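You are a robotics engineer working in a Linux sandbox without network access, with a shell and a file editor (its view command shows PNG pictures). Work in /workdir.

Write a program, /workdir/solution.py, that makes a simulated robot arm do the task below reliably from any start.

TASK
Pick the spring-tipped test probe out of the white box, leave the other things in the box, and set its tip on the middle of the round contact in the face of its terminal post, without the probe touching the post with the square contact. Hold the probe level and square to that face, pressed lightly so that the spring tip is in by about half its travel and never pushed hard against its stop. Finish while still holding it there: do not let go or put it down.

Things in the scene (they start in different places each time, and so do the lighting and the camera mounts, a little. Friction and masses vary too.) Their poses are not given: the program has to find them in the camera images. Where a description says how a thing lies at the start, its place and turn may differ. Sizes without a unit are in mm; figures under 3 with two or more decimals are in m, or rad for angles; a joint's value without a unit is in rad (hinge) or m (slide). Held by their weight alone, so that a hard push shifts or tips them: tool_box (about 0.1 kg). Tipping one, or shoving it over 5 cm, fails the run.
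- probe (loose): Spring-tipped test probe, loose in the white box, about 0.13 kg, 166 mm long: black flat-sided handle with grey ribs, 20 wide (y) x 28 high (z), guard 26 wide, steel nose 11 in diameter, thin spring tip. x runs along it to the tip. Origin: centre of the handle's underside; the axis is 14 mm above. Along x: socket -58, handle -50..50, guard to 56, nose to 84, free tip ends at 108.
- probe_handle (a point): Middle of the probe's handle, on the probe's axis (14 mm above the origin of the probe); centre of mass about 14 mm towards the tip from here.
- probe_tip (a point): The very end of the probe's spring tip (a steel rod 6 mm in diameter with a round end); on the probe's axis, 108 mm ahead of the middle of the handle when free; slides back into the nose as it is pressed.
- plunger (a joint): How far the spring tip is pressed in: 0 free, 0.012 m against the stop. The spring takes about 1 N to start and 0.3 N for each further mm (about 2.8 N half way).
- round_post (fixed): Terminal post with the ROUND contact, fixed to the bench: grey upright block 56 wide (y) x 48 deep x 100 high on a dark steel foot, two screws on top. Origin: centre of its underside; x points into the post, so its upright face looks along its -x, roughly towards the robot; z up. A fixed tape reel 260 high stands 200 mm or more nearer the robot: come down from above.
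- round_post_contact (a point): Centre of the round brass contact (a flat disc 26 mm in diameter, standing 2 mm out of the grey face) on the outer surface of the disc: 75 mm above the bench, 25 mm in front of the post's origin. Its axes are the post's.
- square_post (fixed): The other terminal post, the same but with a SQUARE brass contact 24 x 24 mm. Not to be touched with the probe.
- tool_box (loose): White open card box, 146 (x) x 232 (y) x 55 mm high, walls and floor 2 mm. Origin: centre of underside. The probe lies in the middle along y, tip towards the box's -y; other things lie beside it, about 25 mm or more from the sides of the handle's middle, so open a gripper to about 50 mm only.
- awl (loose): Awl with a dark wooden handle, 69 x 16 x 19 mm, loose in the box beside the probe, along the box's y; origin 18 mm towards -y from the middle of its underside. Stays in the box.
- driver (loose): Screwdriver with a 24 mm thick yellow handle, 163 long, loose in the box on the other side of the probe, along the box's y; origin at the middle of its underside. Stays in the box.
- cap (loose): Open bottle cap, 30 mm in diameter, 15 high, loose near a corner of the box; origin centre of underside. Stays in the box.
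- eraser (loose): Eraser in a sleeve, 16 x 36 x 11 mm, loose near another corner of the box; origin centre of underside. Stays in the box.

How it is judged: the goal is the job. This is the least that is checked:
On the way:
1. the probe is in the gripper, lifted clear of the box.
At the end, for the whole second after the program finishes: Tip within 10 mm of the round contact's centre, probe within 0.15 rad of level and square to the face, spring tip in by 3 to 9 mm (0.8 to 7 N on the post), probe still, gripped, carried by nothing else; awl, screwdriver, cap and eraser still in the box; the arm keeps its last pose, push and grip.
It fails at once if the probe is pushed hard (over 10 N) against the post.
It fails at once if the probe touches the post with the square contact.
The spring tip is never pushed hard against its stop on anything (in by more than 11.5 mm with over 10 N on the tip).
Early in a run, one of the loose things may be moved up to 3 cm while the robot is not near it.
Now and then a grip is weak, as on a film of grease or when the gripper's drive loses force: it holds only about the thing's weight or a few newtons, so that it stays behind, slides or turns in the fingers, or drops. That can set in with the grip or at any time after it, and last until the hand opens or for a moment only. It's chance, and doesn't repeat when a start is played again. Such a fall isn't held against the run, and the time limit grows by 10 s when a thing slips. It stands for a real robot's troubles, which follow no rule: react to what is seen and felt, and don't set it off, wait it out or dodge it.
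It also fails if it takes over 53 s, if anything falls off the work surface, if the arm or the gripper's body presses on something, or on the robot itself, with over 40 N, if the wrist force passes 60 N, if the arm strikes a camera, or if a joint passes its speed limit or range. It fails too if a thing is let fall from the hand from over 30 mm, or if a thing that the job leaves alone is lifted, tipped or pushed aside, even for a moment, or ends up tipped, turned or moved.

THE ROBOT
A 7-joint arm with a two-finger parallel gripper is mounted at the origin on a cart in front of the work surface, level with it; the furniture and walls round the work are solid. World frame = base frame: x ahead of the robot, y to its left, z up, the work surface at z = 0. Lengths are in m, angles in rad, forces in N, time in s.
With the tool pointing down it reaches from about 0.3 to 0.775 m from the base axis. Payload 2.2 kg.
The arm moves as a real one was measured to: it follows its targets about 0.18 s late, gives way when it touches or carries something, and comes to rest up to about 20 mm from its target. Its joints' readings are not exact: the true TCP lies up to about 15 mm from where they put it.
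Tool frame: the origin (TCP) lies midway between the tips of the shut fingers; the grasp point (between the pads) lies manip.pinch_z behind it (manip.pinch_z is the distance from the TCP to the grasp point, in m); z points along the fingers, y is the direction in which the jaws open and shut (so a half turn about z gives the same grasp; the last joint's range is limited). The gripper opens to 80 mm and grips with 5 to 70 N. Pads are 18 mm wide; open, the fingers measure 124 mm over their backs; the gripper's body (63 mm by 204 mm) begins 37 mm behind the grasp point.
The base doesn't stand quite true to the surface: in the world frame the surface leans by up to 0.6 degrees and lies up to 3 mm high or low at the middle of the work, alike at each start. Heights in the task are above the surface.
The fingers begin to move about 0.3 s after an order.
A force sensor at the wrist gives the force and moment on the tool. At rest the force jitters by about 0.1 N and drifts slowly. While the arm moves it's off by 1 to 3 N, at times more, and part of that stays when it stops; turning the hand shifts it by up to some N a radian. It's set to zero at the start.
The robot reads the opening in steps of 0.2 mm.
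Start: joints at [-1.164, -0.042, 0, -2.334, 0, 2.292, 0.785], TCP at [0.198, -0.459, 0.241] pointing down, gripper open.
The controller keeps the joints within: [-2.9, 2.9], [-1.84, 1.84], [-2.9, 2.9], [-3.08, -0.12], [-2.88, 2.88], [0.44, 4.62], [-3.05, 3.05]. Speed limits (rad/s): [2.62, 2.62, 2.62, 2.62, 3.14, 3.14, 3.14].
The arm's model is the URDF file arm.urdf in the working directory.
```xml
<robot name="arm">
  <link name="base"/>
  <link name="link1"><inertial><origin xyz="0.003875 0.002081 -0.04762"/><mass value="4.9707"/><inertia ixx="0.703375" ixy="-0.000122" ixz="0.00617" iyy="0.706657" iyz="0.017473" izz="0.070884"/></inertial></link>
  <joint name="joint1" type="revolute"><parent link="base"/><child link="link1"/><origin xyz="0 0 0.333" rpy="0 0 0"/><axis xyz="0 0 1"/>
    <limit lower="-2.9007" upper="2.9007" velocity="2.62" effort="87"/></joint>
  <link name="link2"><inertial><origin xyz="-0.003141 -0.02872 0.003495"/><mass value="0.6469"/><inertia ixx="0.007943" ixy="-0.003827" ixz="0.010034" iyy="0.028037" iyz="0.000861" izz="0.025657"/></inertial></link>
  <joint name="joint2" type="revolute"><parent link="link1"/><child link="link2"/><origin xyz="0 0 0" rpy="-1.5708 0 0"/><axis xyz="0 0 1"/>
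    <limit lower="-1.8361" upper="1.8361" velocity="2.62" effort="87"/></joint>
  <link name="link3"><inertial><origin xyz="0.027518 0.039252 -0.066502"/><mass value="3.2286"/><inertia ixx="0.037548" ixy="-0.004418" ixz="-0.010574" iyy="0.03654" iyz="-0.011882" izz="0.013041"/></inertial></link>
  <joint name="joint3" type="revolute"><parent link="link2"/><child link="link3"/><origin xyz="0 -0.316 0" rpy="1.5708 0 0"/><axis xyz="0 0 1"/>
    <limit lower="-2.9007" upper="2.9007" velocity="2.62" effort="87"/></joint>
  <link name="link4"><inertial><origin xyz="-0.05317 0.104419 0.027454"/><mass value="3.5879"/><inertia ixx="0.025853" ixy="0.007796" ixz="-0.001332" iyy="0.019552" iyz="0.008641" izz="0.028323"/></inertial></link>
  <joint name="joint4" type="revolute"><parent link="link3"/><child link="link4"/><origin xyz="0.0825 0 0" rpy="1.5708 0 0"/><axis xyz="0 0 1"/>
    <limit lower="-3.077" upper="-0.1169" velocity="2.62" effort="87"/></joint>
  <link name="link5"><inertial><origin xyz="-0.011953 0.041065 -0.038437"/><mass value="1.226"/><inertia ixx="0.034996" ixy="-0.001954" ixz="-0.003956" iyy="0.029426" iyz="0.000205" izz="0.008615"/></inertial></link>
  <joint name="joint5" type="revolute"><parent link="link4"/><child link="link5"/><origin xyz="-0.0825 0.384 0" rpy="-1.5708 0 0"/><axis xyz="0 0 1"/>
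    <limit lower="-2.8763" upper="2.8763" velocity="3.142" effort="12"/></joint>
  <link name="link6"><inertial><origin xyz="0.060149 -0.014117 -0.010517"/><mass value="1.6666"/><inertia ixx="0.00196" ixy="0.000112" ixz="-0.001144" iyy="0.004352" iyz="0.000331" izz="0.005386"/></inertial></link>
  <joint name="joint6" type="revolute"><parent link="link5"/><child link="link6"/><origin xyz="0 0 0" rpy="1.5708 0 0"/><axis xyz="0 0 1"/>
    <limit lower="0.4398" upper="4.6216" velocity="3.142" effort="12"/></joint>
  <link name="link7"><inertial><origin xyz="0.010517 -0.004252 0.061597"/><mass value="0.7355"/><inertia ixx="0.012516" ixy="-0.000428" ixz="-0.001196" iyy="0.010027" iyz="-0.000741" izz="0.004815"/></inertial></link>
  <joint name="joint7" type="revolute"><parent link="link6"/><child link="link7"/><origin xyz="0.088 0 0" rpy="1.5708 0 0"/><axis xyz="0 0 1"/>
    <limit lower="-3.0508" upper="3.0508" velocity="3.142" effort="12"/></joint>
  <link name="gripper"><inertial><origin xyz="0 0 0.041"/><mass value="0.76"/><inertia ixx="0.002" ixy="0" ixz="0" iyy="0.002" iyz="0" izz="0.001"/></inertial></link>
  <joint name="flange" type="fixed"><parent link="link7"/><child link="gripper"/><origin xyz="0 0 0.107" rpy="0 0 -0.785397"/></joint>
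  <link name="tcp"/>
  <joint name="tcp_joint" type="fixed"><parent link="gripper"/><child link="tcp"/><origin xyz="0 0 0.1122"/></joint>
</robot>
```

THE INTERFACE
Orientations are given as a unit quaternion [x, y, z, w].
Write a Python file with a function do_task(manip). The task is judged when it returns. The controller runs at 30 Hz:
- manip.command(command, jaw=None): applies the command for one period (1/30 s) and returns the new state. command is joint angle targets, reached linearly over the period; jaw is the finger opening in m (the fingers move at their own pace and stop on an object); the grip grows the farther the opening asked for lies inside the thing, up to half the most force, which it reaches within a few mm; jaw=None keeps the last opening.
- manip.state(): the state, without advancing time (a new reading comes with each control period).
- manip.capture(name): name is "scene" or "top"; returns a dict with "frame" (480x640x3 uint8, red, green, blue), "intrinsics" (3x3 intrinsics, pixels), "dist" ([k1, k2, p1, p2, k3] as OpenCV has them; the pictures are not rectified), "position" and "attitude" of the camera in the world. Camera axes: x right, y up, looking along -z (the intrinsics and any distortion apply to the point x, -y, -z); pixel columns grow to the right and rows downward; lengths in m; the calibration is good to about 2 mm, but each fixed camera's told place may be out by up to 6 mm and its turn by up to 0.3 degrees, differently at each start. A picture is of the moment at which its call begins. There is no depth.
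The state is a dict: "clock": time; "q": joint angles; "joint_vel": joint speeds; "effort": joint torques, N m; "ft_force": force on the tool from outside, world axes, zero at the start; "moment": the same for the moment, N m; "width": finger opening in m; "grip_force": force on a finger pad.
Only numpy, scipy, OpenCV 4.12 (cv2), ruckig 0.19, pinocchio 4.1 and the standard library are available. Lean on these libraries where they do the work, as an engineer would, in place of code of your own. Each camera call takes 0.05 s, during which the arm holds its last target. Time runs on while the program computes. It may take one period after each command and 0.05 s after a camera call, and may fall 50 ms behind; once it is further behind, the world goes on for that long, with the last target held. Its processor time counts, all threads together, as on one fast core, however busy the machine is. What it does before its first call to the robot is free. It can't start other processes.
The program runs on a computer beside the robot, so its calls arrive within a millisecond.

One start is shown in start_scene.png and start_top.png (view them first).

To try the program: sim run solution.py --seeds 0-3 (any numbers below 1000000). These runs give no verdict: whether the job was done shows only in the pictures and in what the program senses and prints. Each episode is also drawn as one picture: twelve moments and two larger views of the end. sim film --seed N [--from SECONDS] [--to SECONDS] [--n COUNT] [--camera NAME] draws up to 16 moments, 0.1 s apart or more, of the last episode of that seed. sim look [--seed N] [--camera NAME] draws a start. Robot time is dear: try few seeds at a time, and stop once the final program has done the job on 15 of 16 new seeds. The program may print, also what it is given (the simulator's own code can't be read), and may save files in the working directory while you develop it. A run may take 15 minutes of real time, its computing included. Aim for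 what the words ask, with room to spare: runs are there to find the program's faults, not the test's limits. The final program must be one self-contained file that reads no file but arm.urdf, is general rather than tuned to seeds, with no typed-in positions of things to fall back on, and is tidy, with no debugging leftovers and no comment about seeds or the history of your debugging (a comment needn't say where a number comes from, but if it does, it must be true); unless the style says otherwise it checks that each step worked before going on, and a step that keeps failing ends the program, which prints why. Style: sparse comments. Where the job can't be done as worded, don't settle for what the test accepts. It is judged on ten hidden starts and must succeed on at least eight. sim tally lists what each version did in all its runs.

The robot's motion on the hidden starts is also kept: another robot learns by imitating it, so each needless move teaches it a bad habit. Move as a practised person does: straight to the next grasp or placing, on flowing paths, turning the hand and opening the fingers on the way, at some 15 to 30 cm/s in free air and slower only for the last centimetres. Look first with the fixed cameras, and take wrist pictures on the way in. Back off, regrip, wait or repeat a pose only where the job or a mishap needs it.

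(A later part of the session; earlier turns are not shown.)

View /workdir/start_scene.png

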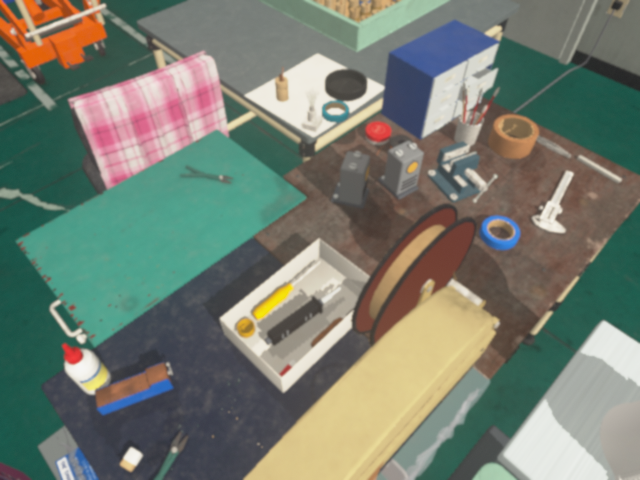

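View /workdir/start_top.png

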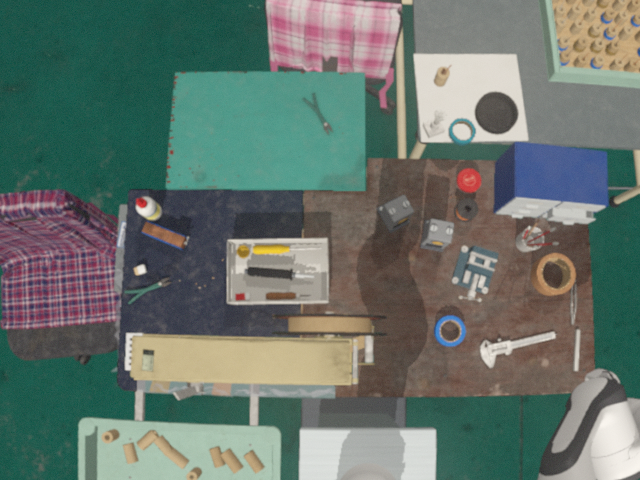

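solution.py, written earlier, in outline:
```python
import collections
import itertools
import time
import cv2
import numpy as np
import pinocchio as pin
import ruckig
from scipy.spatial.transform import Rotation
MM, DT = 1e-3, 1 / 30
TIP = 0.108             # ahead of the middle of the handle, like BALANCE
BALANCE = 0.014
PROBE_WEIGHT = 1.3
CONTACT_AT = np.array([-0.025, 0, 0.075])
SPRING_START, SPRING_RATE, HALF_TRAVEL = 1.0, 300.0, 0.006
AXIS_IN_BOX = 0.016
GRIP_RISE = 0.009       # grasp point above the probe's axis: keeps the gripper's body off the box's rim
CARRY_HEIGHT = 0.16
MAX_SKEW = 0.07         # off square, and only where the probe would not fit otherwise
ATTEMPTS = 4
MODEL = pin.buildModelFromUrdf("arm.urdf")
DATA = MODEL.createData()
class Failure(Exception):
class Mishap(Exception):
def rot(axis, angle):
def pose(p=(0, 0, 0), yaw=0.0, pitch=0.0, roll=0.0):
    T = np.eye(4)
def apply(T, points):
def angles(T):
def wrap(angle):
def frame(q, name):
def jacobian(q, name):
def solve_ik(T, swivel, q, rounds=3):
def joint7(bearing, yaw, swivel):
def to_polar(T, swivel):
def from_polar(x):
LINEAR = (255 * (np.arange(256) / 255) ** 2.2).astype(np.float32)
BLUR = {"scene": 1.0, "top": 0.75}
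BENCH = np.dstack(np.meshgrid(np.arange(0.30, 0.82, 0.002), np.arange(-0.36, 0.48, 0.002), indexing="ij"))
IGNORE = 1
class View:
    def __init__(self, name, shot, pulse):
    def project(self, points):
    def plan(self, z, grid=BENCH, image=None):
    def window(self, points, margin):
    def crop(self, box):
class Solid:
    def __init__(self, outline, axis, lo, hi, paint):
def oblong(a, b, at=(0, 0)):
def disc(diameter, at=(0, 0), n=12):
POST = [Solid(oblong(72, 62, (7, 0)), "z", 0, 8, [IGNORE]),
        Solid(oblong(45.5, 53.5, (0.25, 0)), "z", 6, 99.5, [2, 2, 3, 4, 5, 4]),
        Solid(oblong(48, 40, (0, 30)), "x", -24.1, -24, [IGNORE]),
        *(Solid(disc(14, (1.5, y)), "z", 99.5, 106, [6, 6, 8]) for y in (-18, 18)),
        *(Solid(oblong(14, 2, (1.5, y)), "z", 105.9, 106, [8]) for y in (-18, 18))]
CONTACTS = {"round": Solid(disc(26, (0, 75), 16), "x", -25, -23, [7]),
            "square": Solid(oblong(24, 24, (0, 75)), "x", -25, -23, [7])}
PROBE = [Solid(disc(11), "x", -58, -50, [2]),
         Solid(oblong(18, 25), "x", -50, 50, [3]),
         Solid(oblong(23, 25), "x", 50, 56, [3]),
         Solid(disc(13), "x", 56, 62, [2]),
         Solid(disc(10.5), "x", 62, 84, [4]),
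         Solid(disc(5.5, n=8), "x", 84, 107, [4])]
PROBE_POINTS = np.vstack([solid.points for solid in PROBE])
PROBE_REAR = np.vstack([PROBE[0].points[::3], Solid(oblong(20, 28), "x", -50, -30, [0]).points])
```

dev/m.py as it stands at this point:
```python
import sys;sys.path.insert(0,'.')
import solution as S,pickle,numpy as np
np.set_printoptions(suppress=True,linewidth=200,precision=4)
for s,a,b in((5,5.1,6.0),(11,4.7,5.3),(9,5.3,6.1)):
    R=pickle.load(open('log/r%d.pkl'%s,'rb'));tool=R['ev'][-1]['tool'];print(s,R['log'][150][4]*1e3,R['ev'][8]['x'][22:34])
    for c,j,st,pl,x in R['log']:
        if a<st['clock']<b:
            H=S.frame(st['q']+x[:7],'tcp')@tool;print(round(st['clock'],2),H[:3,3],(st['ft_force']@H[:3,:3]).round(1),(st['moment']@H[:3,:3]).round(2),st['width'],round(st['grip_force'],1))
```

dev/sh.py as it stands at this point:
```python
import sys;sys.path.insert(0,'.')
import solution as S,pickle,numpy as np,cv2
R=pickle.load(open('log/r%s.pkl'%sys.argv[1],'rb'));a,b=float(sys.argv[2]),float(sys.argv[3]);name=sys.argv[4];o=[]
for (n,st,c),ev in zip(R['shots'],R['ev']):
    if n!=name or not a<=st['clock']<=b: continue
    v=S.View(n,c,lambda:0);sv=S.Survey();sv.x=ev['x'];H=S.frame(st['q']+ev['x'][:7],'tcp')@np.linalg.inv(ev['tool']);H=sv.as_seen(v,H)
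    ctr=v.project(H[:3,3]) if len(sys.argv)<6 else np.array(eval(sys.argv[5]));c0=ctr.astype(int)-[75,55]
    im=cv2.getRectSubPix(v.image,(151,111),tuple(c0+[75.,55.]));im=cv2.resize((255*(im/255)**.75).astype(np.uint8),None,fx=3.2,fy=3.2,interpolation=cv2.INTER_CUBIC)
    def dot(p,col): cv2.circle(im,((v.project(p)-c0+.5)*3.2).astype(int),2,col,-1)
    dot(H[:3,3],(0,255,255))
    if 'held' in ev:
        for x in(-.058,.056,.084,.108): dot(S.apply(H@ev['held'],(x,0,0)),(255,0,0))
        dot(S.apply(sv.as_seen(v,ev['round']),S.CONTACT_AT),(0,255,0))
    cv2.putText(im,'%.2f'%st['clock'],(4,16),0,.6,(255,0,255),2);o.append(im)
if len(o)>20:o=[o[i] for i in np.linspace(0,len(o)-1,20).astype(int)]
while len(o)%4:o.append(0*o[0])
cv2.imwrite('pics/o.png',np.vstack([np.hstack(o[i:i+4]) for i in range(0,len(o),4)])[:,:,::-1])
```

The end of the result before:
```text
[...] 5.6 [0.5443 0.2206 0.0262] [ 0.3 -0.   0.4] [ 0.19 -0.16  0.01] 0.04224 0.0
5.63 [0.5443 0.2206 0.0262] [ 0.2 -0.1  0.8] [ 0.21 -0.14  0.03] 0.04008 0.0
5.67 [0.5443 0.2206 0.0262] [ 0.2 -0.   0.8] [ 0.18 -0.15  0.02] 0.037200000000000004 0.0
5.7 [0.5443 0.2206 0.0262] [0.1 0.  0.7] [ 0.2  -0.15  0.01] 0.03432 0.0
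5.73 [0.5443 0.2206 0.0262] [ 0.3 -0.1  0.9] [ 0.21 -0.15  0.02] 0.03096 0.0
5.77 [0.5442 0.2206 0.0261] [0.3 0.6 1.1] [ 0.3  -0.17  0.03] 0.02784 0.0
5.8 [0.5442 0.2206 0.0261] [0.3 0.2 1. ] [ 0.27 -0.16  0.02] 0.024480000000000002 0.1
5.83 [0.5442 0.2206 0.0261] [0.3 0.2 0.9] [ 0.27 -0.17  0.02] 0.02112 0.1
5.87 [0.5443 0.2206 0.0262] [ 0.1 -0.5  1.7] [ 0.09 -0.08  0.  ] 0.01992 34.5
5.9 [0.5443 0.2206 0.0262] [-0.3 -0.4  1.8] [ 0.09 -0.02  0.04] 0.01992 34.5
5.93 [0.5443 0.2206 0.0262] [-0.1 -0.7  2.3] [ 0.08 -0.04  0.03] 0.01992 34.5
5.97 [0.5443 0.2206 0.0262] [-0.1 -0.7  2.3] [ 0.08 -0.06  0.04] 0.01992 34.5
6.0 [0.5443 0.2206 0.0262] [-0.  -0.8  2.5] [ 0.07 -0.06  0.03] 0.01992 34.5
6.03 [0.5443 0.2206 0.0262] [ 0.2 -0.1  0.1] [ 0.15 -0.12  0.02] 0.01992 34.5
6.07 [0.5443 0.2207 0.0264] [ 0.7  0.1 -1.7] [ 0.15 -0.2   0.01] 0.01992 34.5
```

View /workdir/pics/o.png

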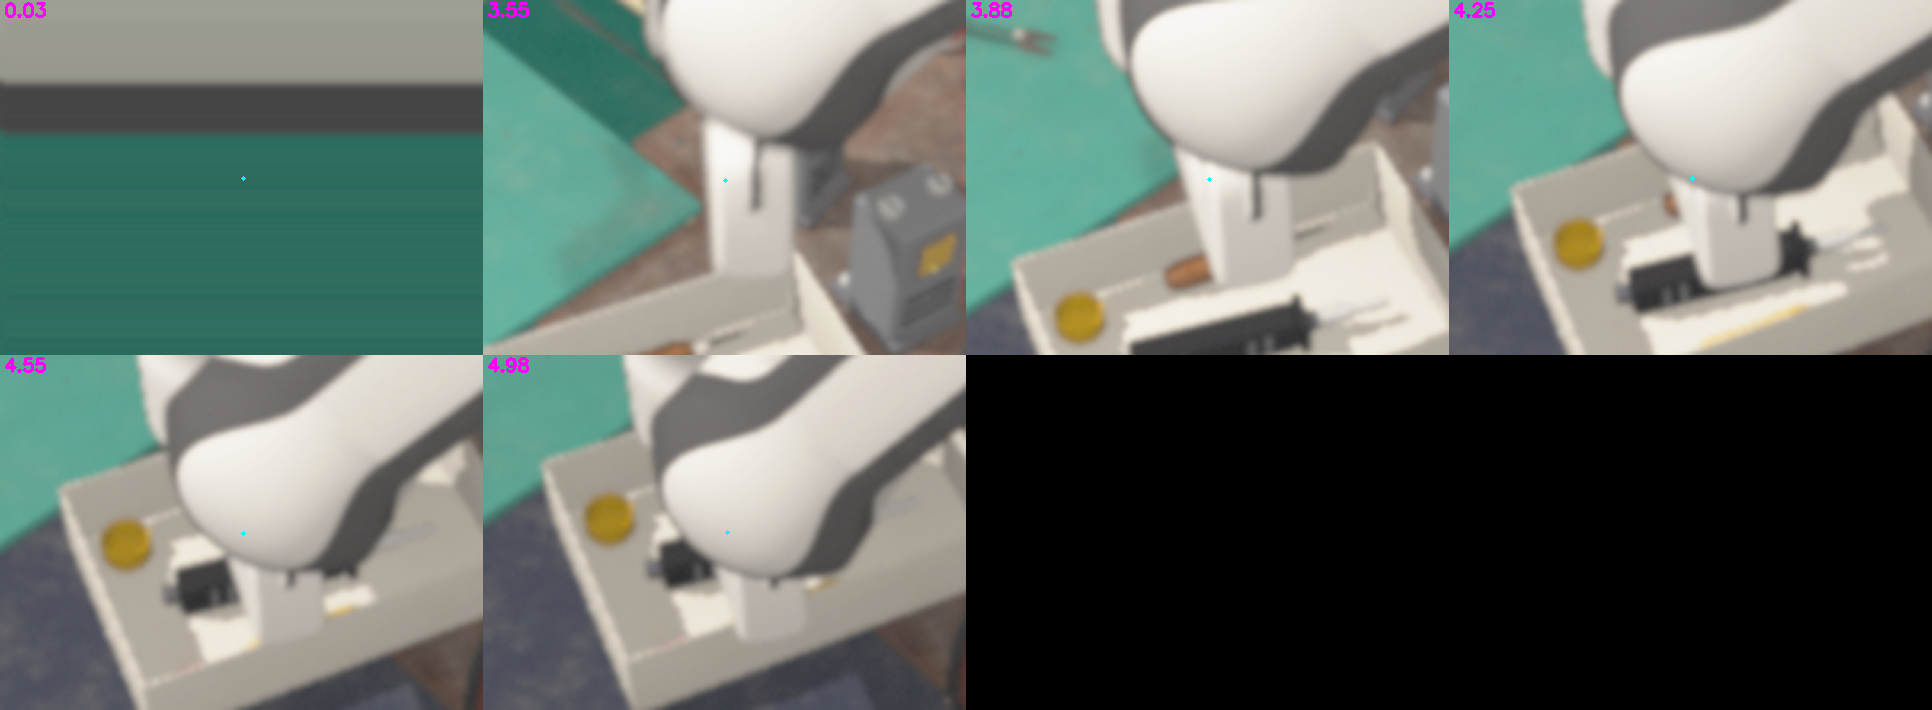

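```bash
cd /workdir; cat > dev/m.py <<'E'
import sys;sys.path.insert(0,'.')
import solution as S,pickle,numpy as np,cv2
o=[]
for s,tt in((5,5.3),(11,5.1),(9,5.6),(7,5.2),(2,5.2),(8,5.3)):
    R=pickle.load(open('log/r%d.pkl'%s,'rb'));tool=R['ev'][-1]['tool'];c,j,st,pl,x=[l for l in R['log'] if l[2]['clock']>tt][0]
    sv=S.Survey();sv.x=x;v=S.View('top',R['shots'][1][2],lambda:0);H=sv.as_seen(v,S.frame(st['q']+x[:7],'tcp')@tool)
    a,b=np.meshgrid(np.arange(-.1,.1,.00033),np.arange(.08,-.08,-.00033));im=v.plan(.022,S.apply(H,np.dstack([a,b,0*a]))[...,:2]).astype(np.uint8)
    for k in(1,-1): cv2.rectangle(im,(303-27,242+k*66),(303+27,242+k*132),(0,0,255))
    cv2.putText(im,str(s),(5,25),0,1,(255,0,0),2);o.append(im)
R=pickle.load(open('log/r3.pkl','rb'));f=[]
for n,st,c in R['shots']:
    if n=='scene' and (3.3<st['clock']<3.4 or 7<st['clock']<7.4):
        v=S.View(n,c,0);H=S.frame(st['q']+R['ev'][-1]['x'][:7],'tcp')@tool;sv.x=R['ev'][-1]['x'];H=sv.as_seen(v,H)
        a,b=np.meshgrid(np.arange(.1,-.1,-.00033),np.arange(.08,-.08,-.00033));im=cv2.remap(v.image,v.project(S.apply(H,np.dstack([0*a-.009,a,b]))).astype(np.float32),None,cv2.INTER_CUBIC)
        w=int(st['width']/2/.00033)
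        for k in(1,-1): cv2.rectangle(im,(303+k*w,242+27),(303+k*(w+66),242-112),(0,0,255))
        f.append(im)
cv2.imwrite('pics/o.png',np.vstack([np.hstack(o[:3]),np.hstack(o[3:]),np.hstack(f[:3])])[:,:,::-1])
E
python3 dev/m.py
```

View /workdir/pics/o.png

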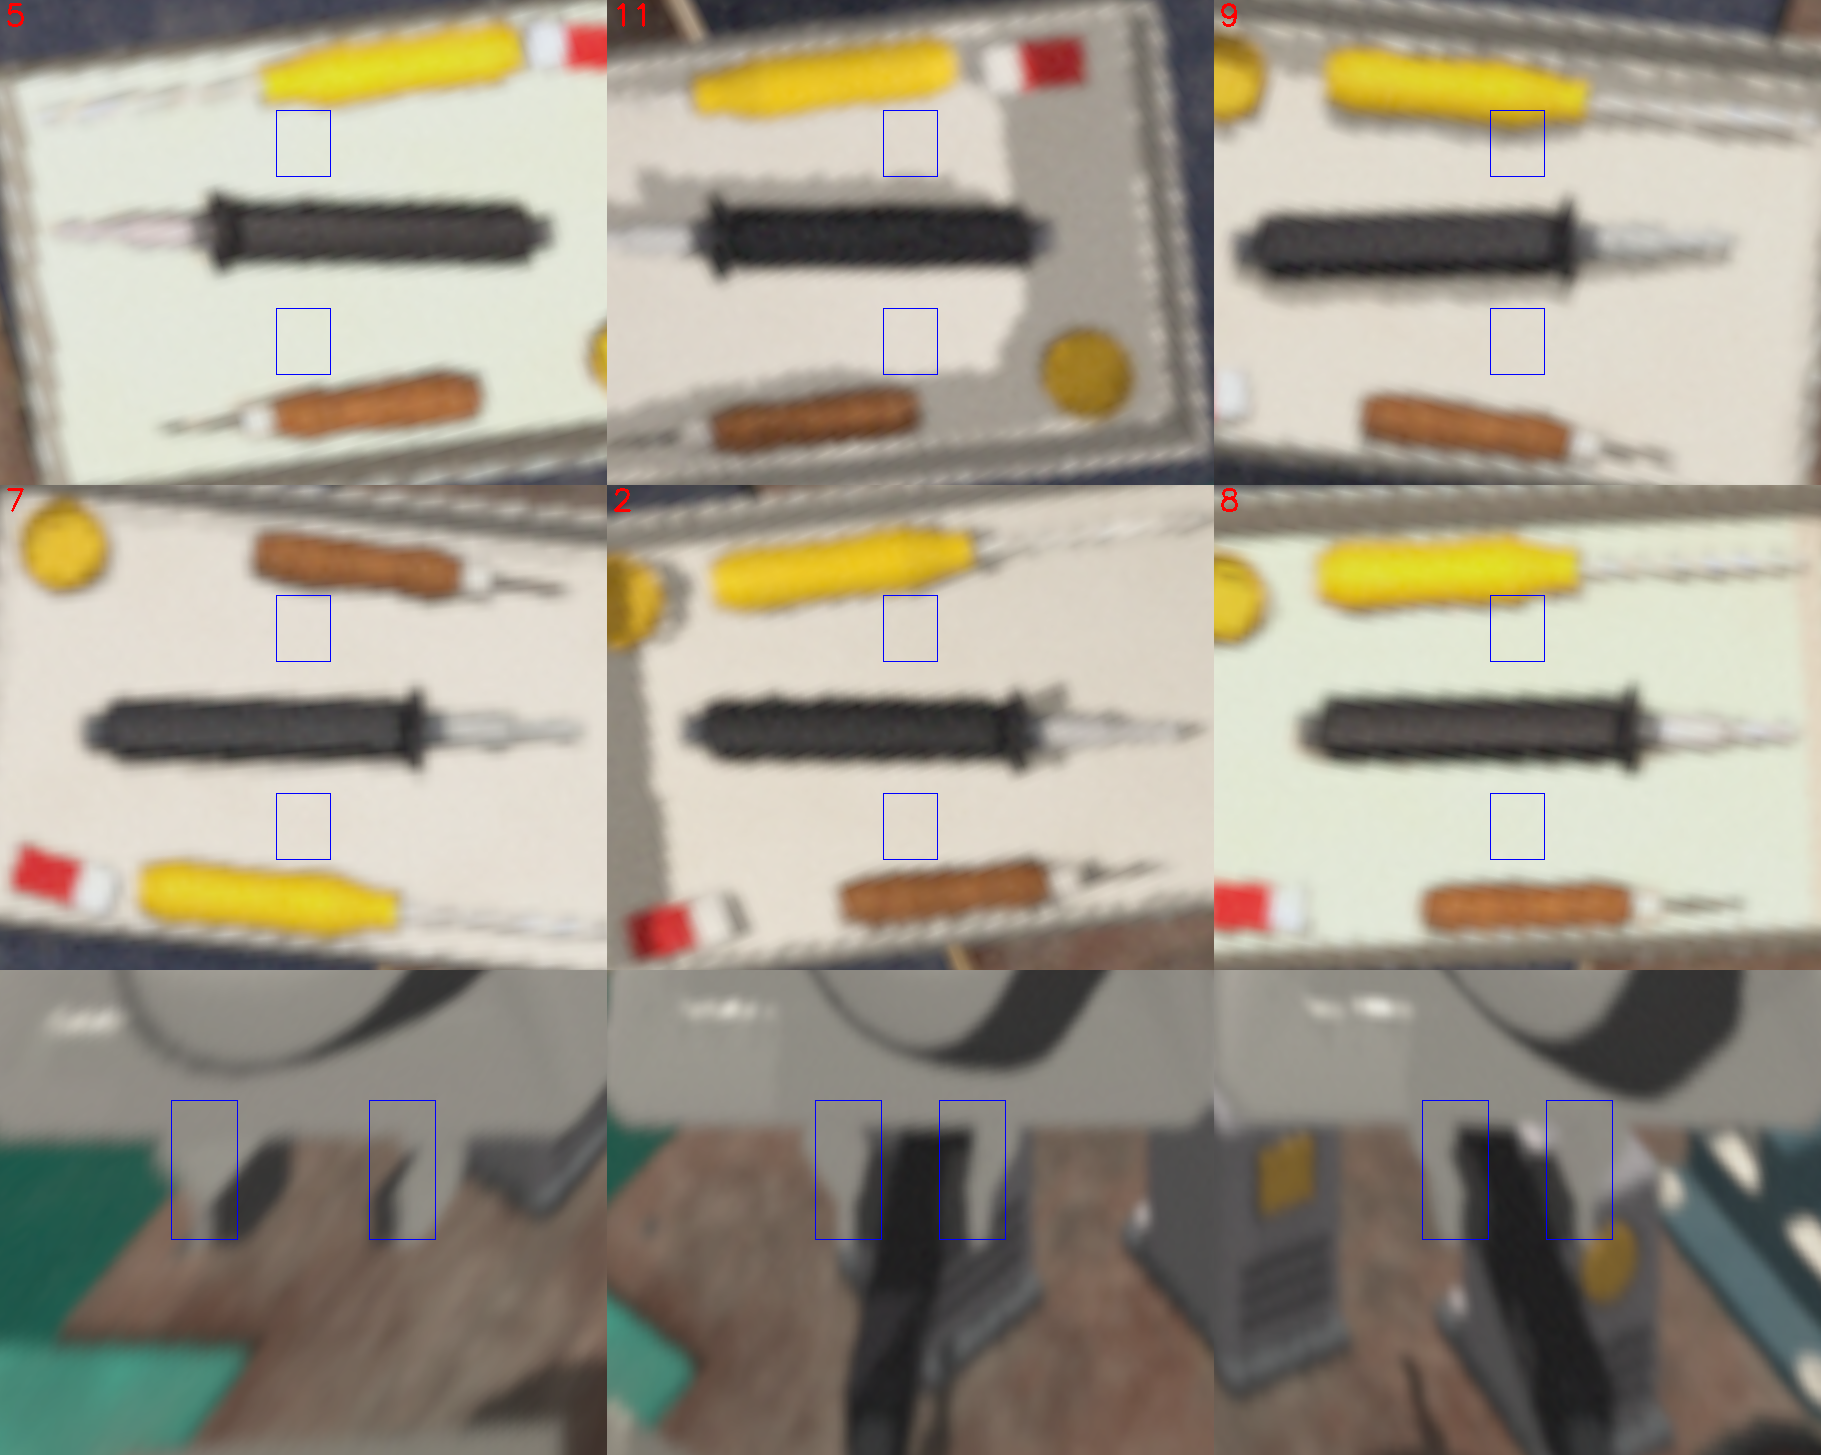

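```bash
cd /workdir; sim film --seed 11 --from 4.6 --to 6.4 --n 4; sim film --seed 5 --from 4.8 --to 6.4 --n 4;  cat > dev/m.py <<'E'
import sys;sys.path.insert(0,'.')
import solution as S,pickle,numpy as np,cv2
np.set_printoptions(suppress=True,linewidth=200,precision=4)
R=pickle.load(open('log/r11.pkl','rb'));tool=R['ev'][-1]['tool']
for c,j,st,pl,x in R['log']:
    if 11.1<st['clock']<11.7 or 23.8<st['clock']:
        H=S.frame(st['q']+x[:7],'tcp')@tool;print(round(st['clock'],2),H[:3,3],S.angles(H),(st['ft_force']@H[:3,:3]).round(1),(st['moment']@H[:3,:3]).round(2),st['width'],round(st['grip_force'],1))
o=[]
for s,ts in((11,(0,2.5,5.3,7.5,13.8,20.3)),(5,(0,2.5,3.1,6.5,7.7,9))):
  R=pickle.load(open('log/r%d.pkl'%s,'rb'))
  for t in ts:
    n,st,c=min([a for a in R['shots'] if a[0]=='top'],key=lambda a:abs(a[1]['clock']-t));im=cv2.resize(c['frame'][170:320,200:370],None,fx=3.5,fy=3.2,interpolation=cv2.INTER_CUBIC);cv2.putText(im,'%.1f'%st['clock'],(5,25),0,1,(255,0,0),2);o.append(im)
cv2.imwrite('pics/o.png',np.vstack([np.hstack(o[i:i+3]) for i in range(0,12,3)])[:,:,::-1])
E
python3 dev/m.py
```

View /workdir/pics/o.png

```text
picture: /workdir/pics/part_0_11.png
picture: /workdir/pics/part_1_5.png
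11.12 [0.5962 0.1935 0.0494] [ 1.1282 -0.0009 -0.0009] [ 2.6 -0.4 -0.6] [ 0.02  0.01 -0.02] 0.0504 0.0
11.15 [0.5962 0.1935 0.0472] [ 1.1282 -0.0007 -0.0007] [ 3.3 -0.2 -0.5] [ 0.02  0.01 -0.01] 0.0504 0.0
11.18 [0.5962 0.1935 0.0452] [ 1.1282 -0.0005 -0.0006] [ 2.9  0.1 -0.2] [ 0.02  0.01 -0.01] 0.0504 0.0
11.27 [0.5961 0.1935 0.0406] [ 1.1283 -0.0001 -0.0002] [ 3.  -0.9 -0.1] [ 0.03 -0.01 -0.02] 0.0504 0.0
11.3 [0.5961 0.1935 0.0389] [ 1.1283  0.     -0.    ] [ 3.2 -0.7 -0.2] [ 0.02  0.01 -0.01] 0.0504 0.0
11.33 [0.596  0.1935 0.0372] [1.1283 0.0002 0.0001] [ 3.2 -0.5  0.1] [ 0.03  0.02 -0.02] 0.0504 0.0
11.37 [0.5961 0.1935 0.0356] [ 1.1283  0.     -0.    ] [-0.7 -0.3 21.5] [1.01 0.72 0.08] 0.0504 13.4
11.45 [0.5978 0.1932 0.0359] [ 1.1288 -0.0021 -0.0024] [ 2.8 -0.   5.9] [ 0.38 -0.03 -0.04] 0.0504 3.0
11.48 [0.5983 0.1932 0.0358] [ 1.1287 -0.0027 -0.003 ] [ 1.3 -0.5  7.7] [0.29 0.41 0.07] 0.0504 3.9
11.52 [0.5987 0.1931 0.0359] [ 1.1286 -0.0031 -0.0035] [ 1.9 -1.   4.5] [0.18 0.28 0.04] 0.0504 2.2
11.55 [0.5988 0.193  0.036 ] [ 1.1284 -0.0032 -0.0036] [ 1.8 -0.7  3.4] [0.15 0.22 0.01] 0.0504 1.6
11.58 [0.5988 0.193  0.036 ] [ 1.1284 -0.0032 -0.0036] [ 1.9 -0.2  3.4] [0.21 0.23 0.03] 0.0504 1.7
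11.62 [0.5989 0.1931 0.0363] [ 1.1284 -0.0035 -0.0039] [ 2.8 -0.6  0.5] [ 0.09  0.07 -0.02] 0.0504 0.5
11.65 [0.5988 0.193  0.0369] [ 1.1284 -0.0036 -0.004 ] [ 2.8 -0.8 -0.6] [ 0.01  0.01 -0.02] 0.0504 0.0
11.68 [0.5985 0.193  0.038 ] [ 1.1285 -0.0035 -0.0039] [ 3.1 -0.9 -1.2] [ 0.03  0.02 -0.  ] 0.0504 0.0
23.83 [0.5972 0.1929 0.0454] [ 1.1289 -0.0005 -0.0005] [ 3.1 -0.1 -0.2] [ 0.03  0.02 -0.02] 0.048960000000000004 0.0
23.92 [0.5972 0.1928 0.0409] [ 1.1287 -0.0002 -0.0002] [ 2.8 -0.4  0.2] [ 0.01  0.01 -0.02] 0.048960000000000004 0.0
23.95 [0.5972 0.1927 0.0392] [ 1.1286 -0.0001 -0.    ] [ 3.1 -0.5  0.1] [ 0.04  0.01 -0.02] 0.048960000000000004 0.0
23.98 [0.5971 0.1926 0.0375] [1.1285 0.0001 0.0001] [ 2.6 -0.5  0. ] [ 0.02  0.01 -0.01] 0.048960000000000004 0.0
24.02 [0.5972 0.1926 0.0358] [1.1285 0.0001 0.0001] [-0.7  0.1 24.3] [1.18 0.71 0.04] 0.048960000000000004 15.4
```

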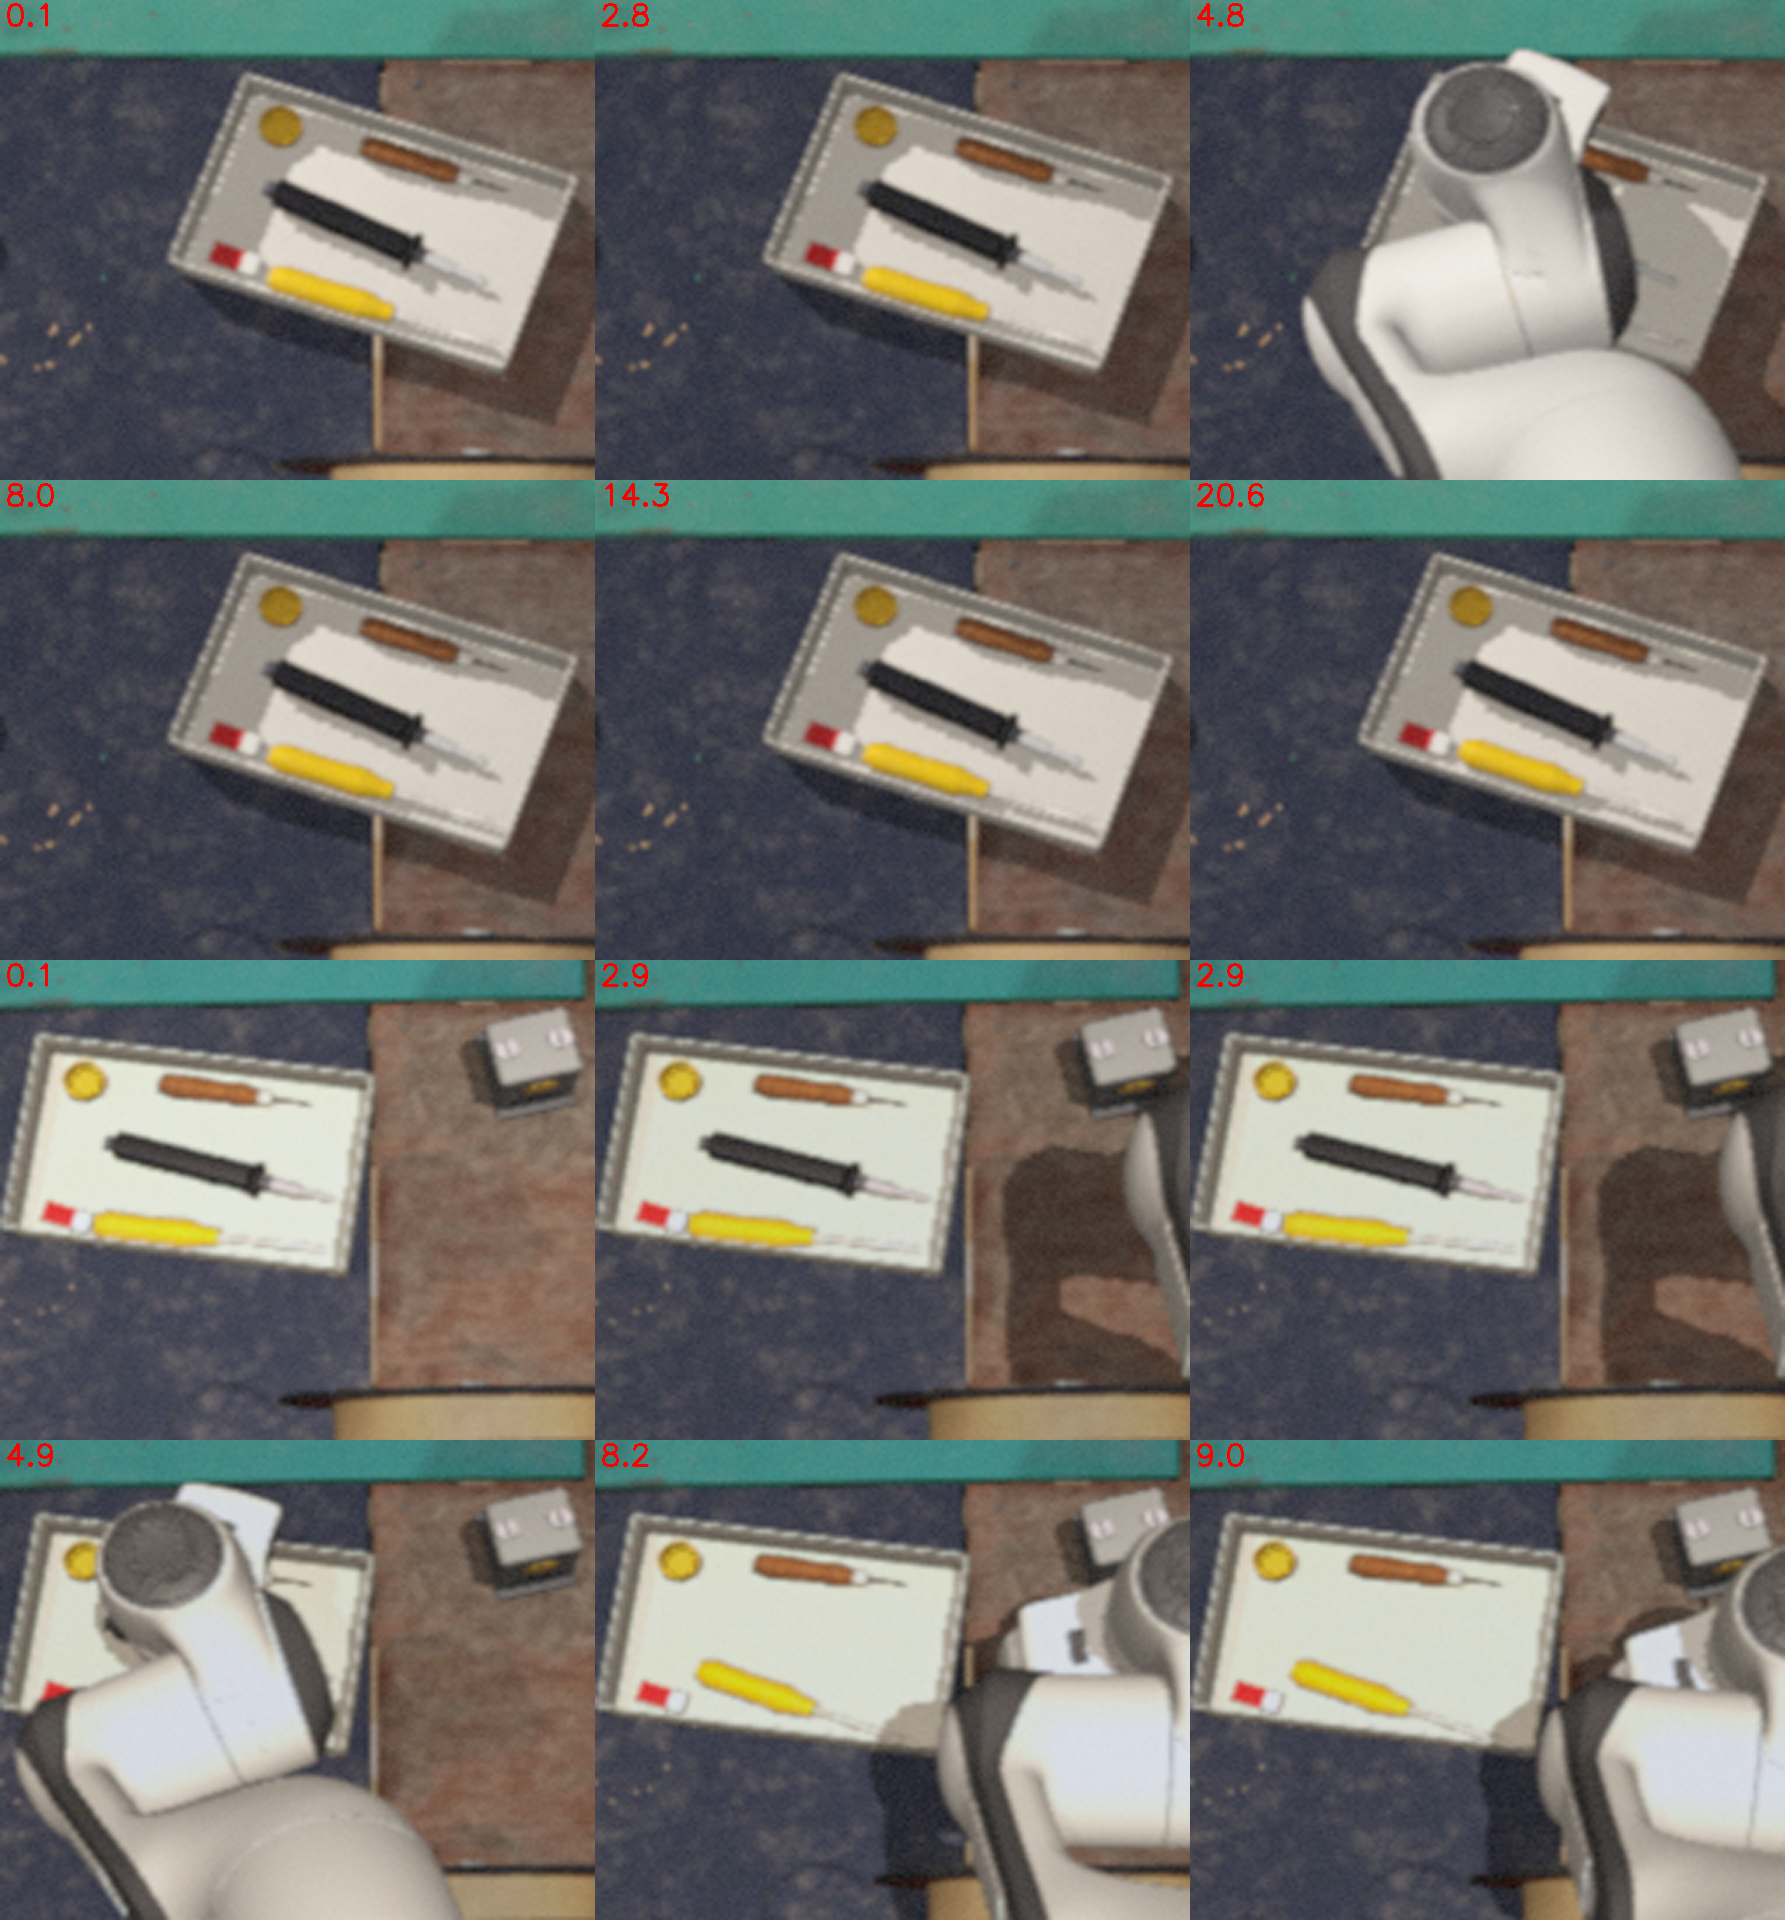

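View /workdir/pics/part_1_5.png

```bash
cd /workdir; cat > dev/m.py <<'E'
import sys;sys.path.insert(0,'.')
import solution as S,pickle,numpy as np,cv2
o=[]
for s,ts in((5,(3.7,4.0,4.3,5.1,6.2,6.5)),(7,(3.3,3.6,4.0,4.8,5.9,6.2))):
  R=pickle.load(open('log/r%d.pkl'%s,'rb'));tool=R['ev'][-1]['tool'];sv=S.Survey();sv.x=R['log'][200][4]
  for t in ts:
    n,st,c=min([a for a in R['shots'] if a[0]=='scene'],key=lambda a:abs(a[1]['clock']-t));v=S.View(n,c,0);H=sv.as_seen(v,S.frame(st['q']+sv.x[:7],'tcp')@tool)
    c0=v.project(H[:3,3]).astype(int)-[55,40];im=cv2.resize(cv2.getRectSubPix(v.image,(121,95),tuple(c0+[60.,47.])),None,fx=5,fy=5,interpolation=cv2.INTER_CUBIC)
    def ln(P,col): cv2.polylines(im,[((v.project(S.apply(H,P))-c0+.5)*5).astype(np.int32)],True,col,1)
    w=st['width']/2
    for k in(1,-1): ln([[.009,k*w,-.0088],[-.009,k*w,-.0088],[-.009,k*(w+.01),-.0088],[.009,k*(w+.01),-.0088]],(255,0,0))
    ln([[.022,.102,.037],[-.022,.102,.037],[-.022,-.102,.037],[.022,-.102,.037]],(0,255,0))
    cv2.putText(im,'%d %.1f'%(s,st['clock']),(5,25),0,1,(255,0,0),2);o.append(im)
cv2.imwrite('pics/o.png',np.vstack([np.hstack(o[i:i+3]) for i in range(0,12,3)])[:,:,::-1])
E
python3 dev/m.py
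```

View /workdir/pics/o.png

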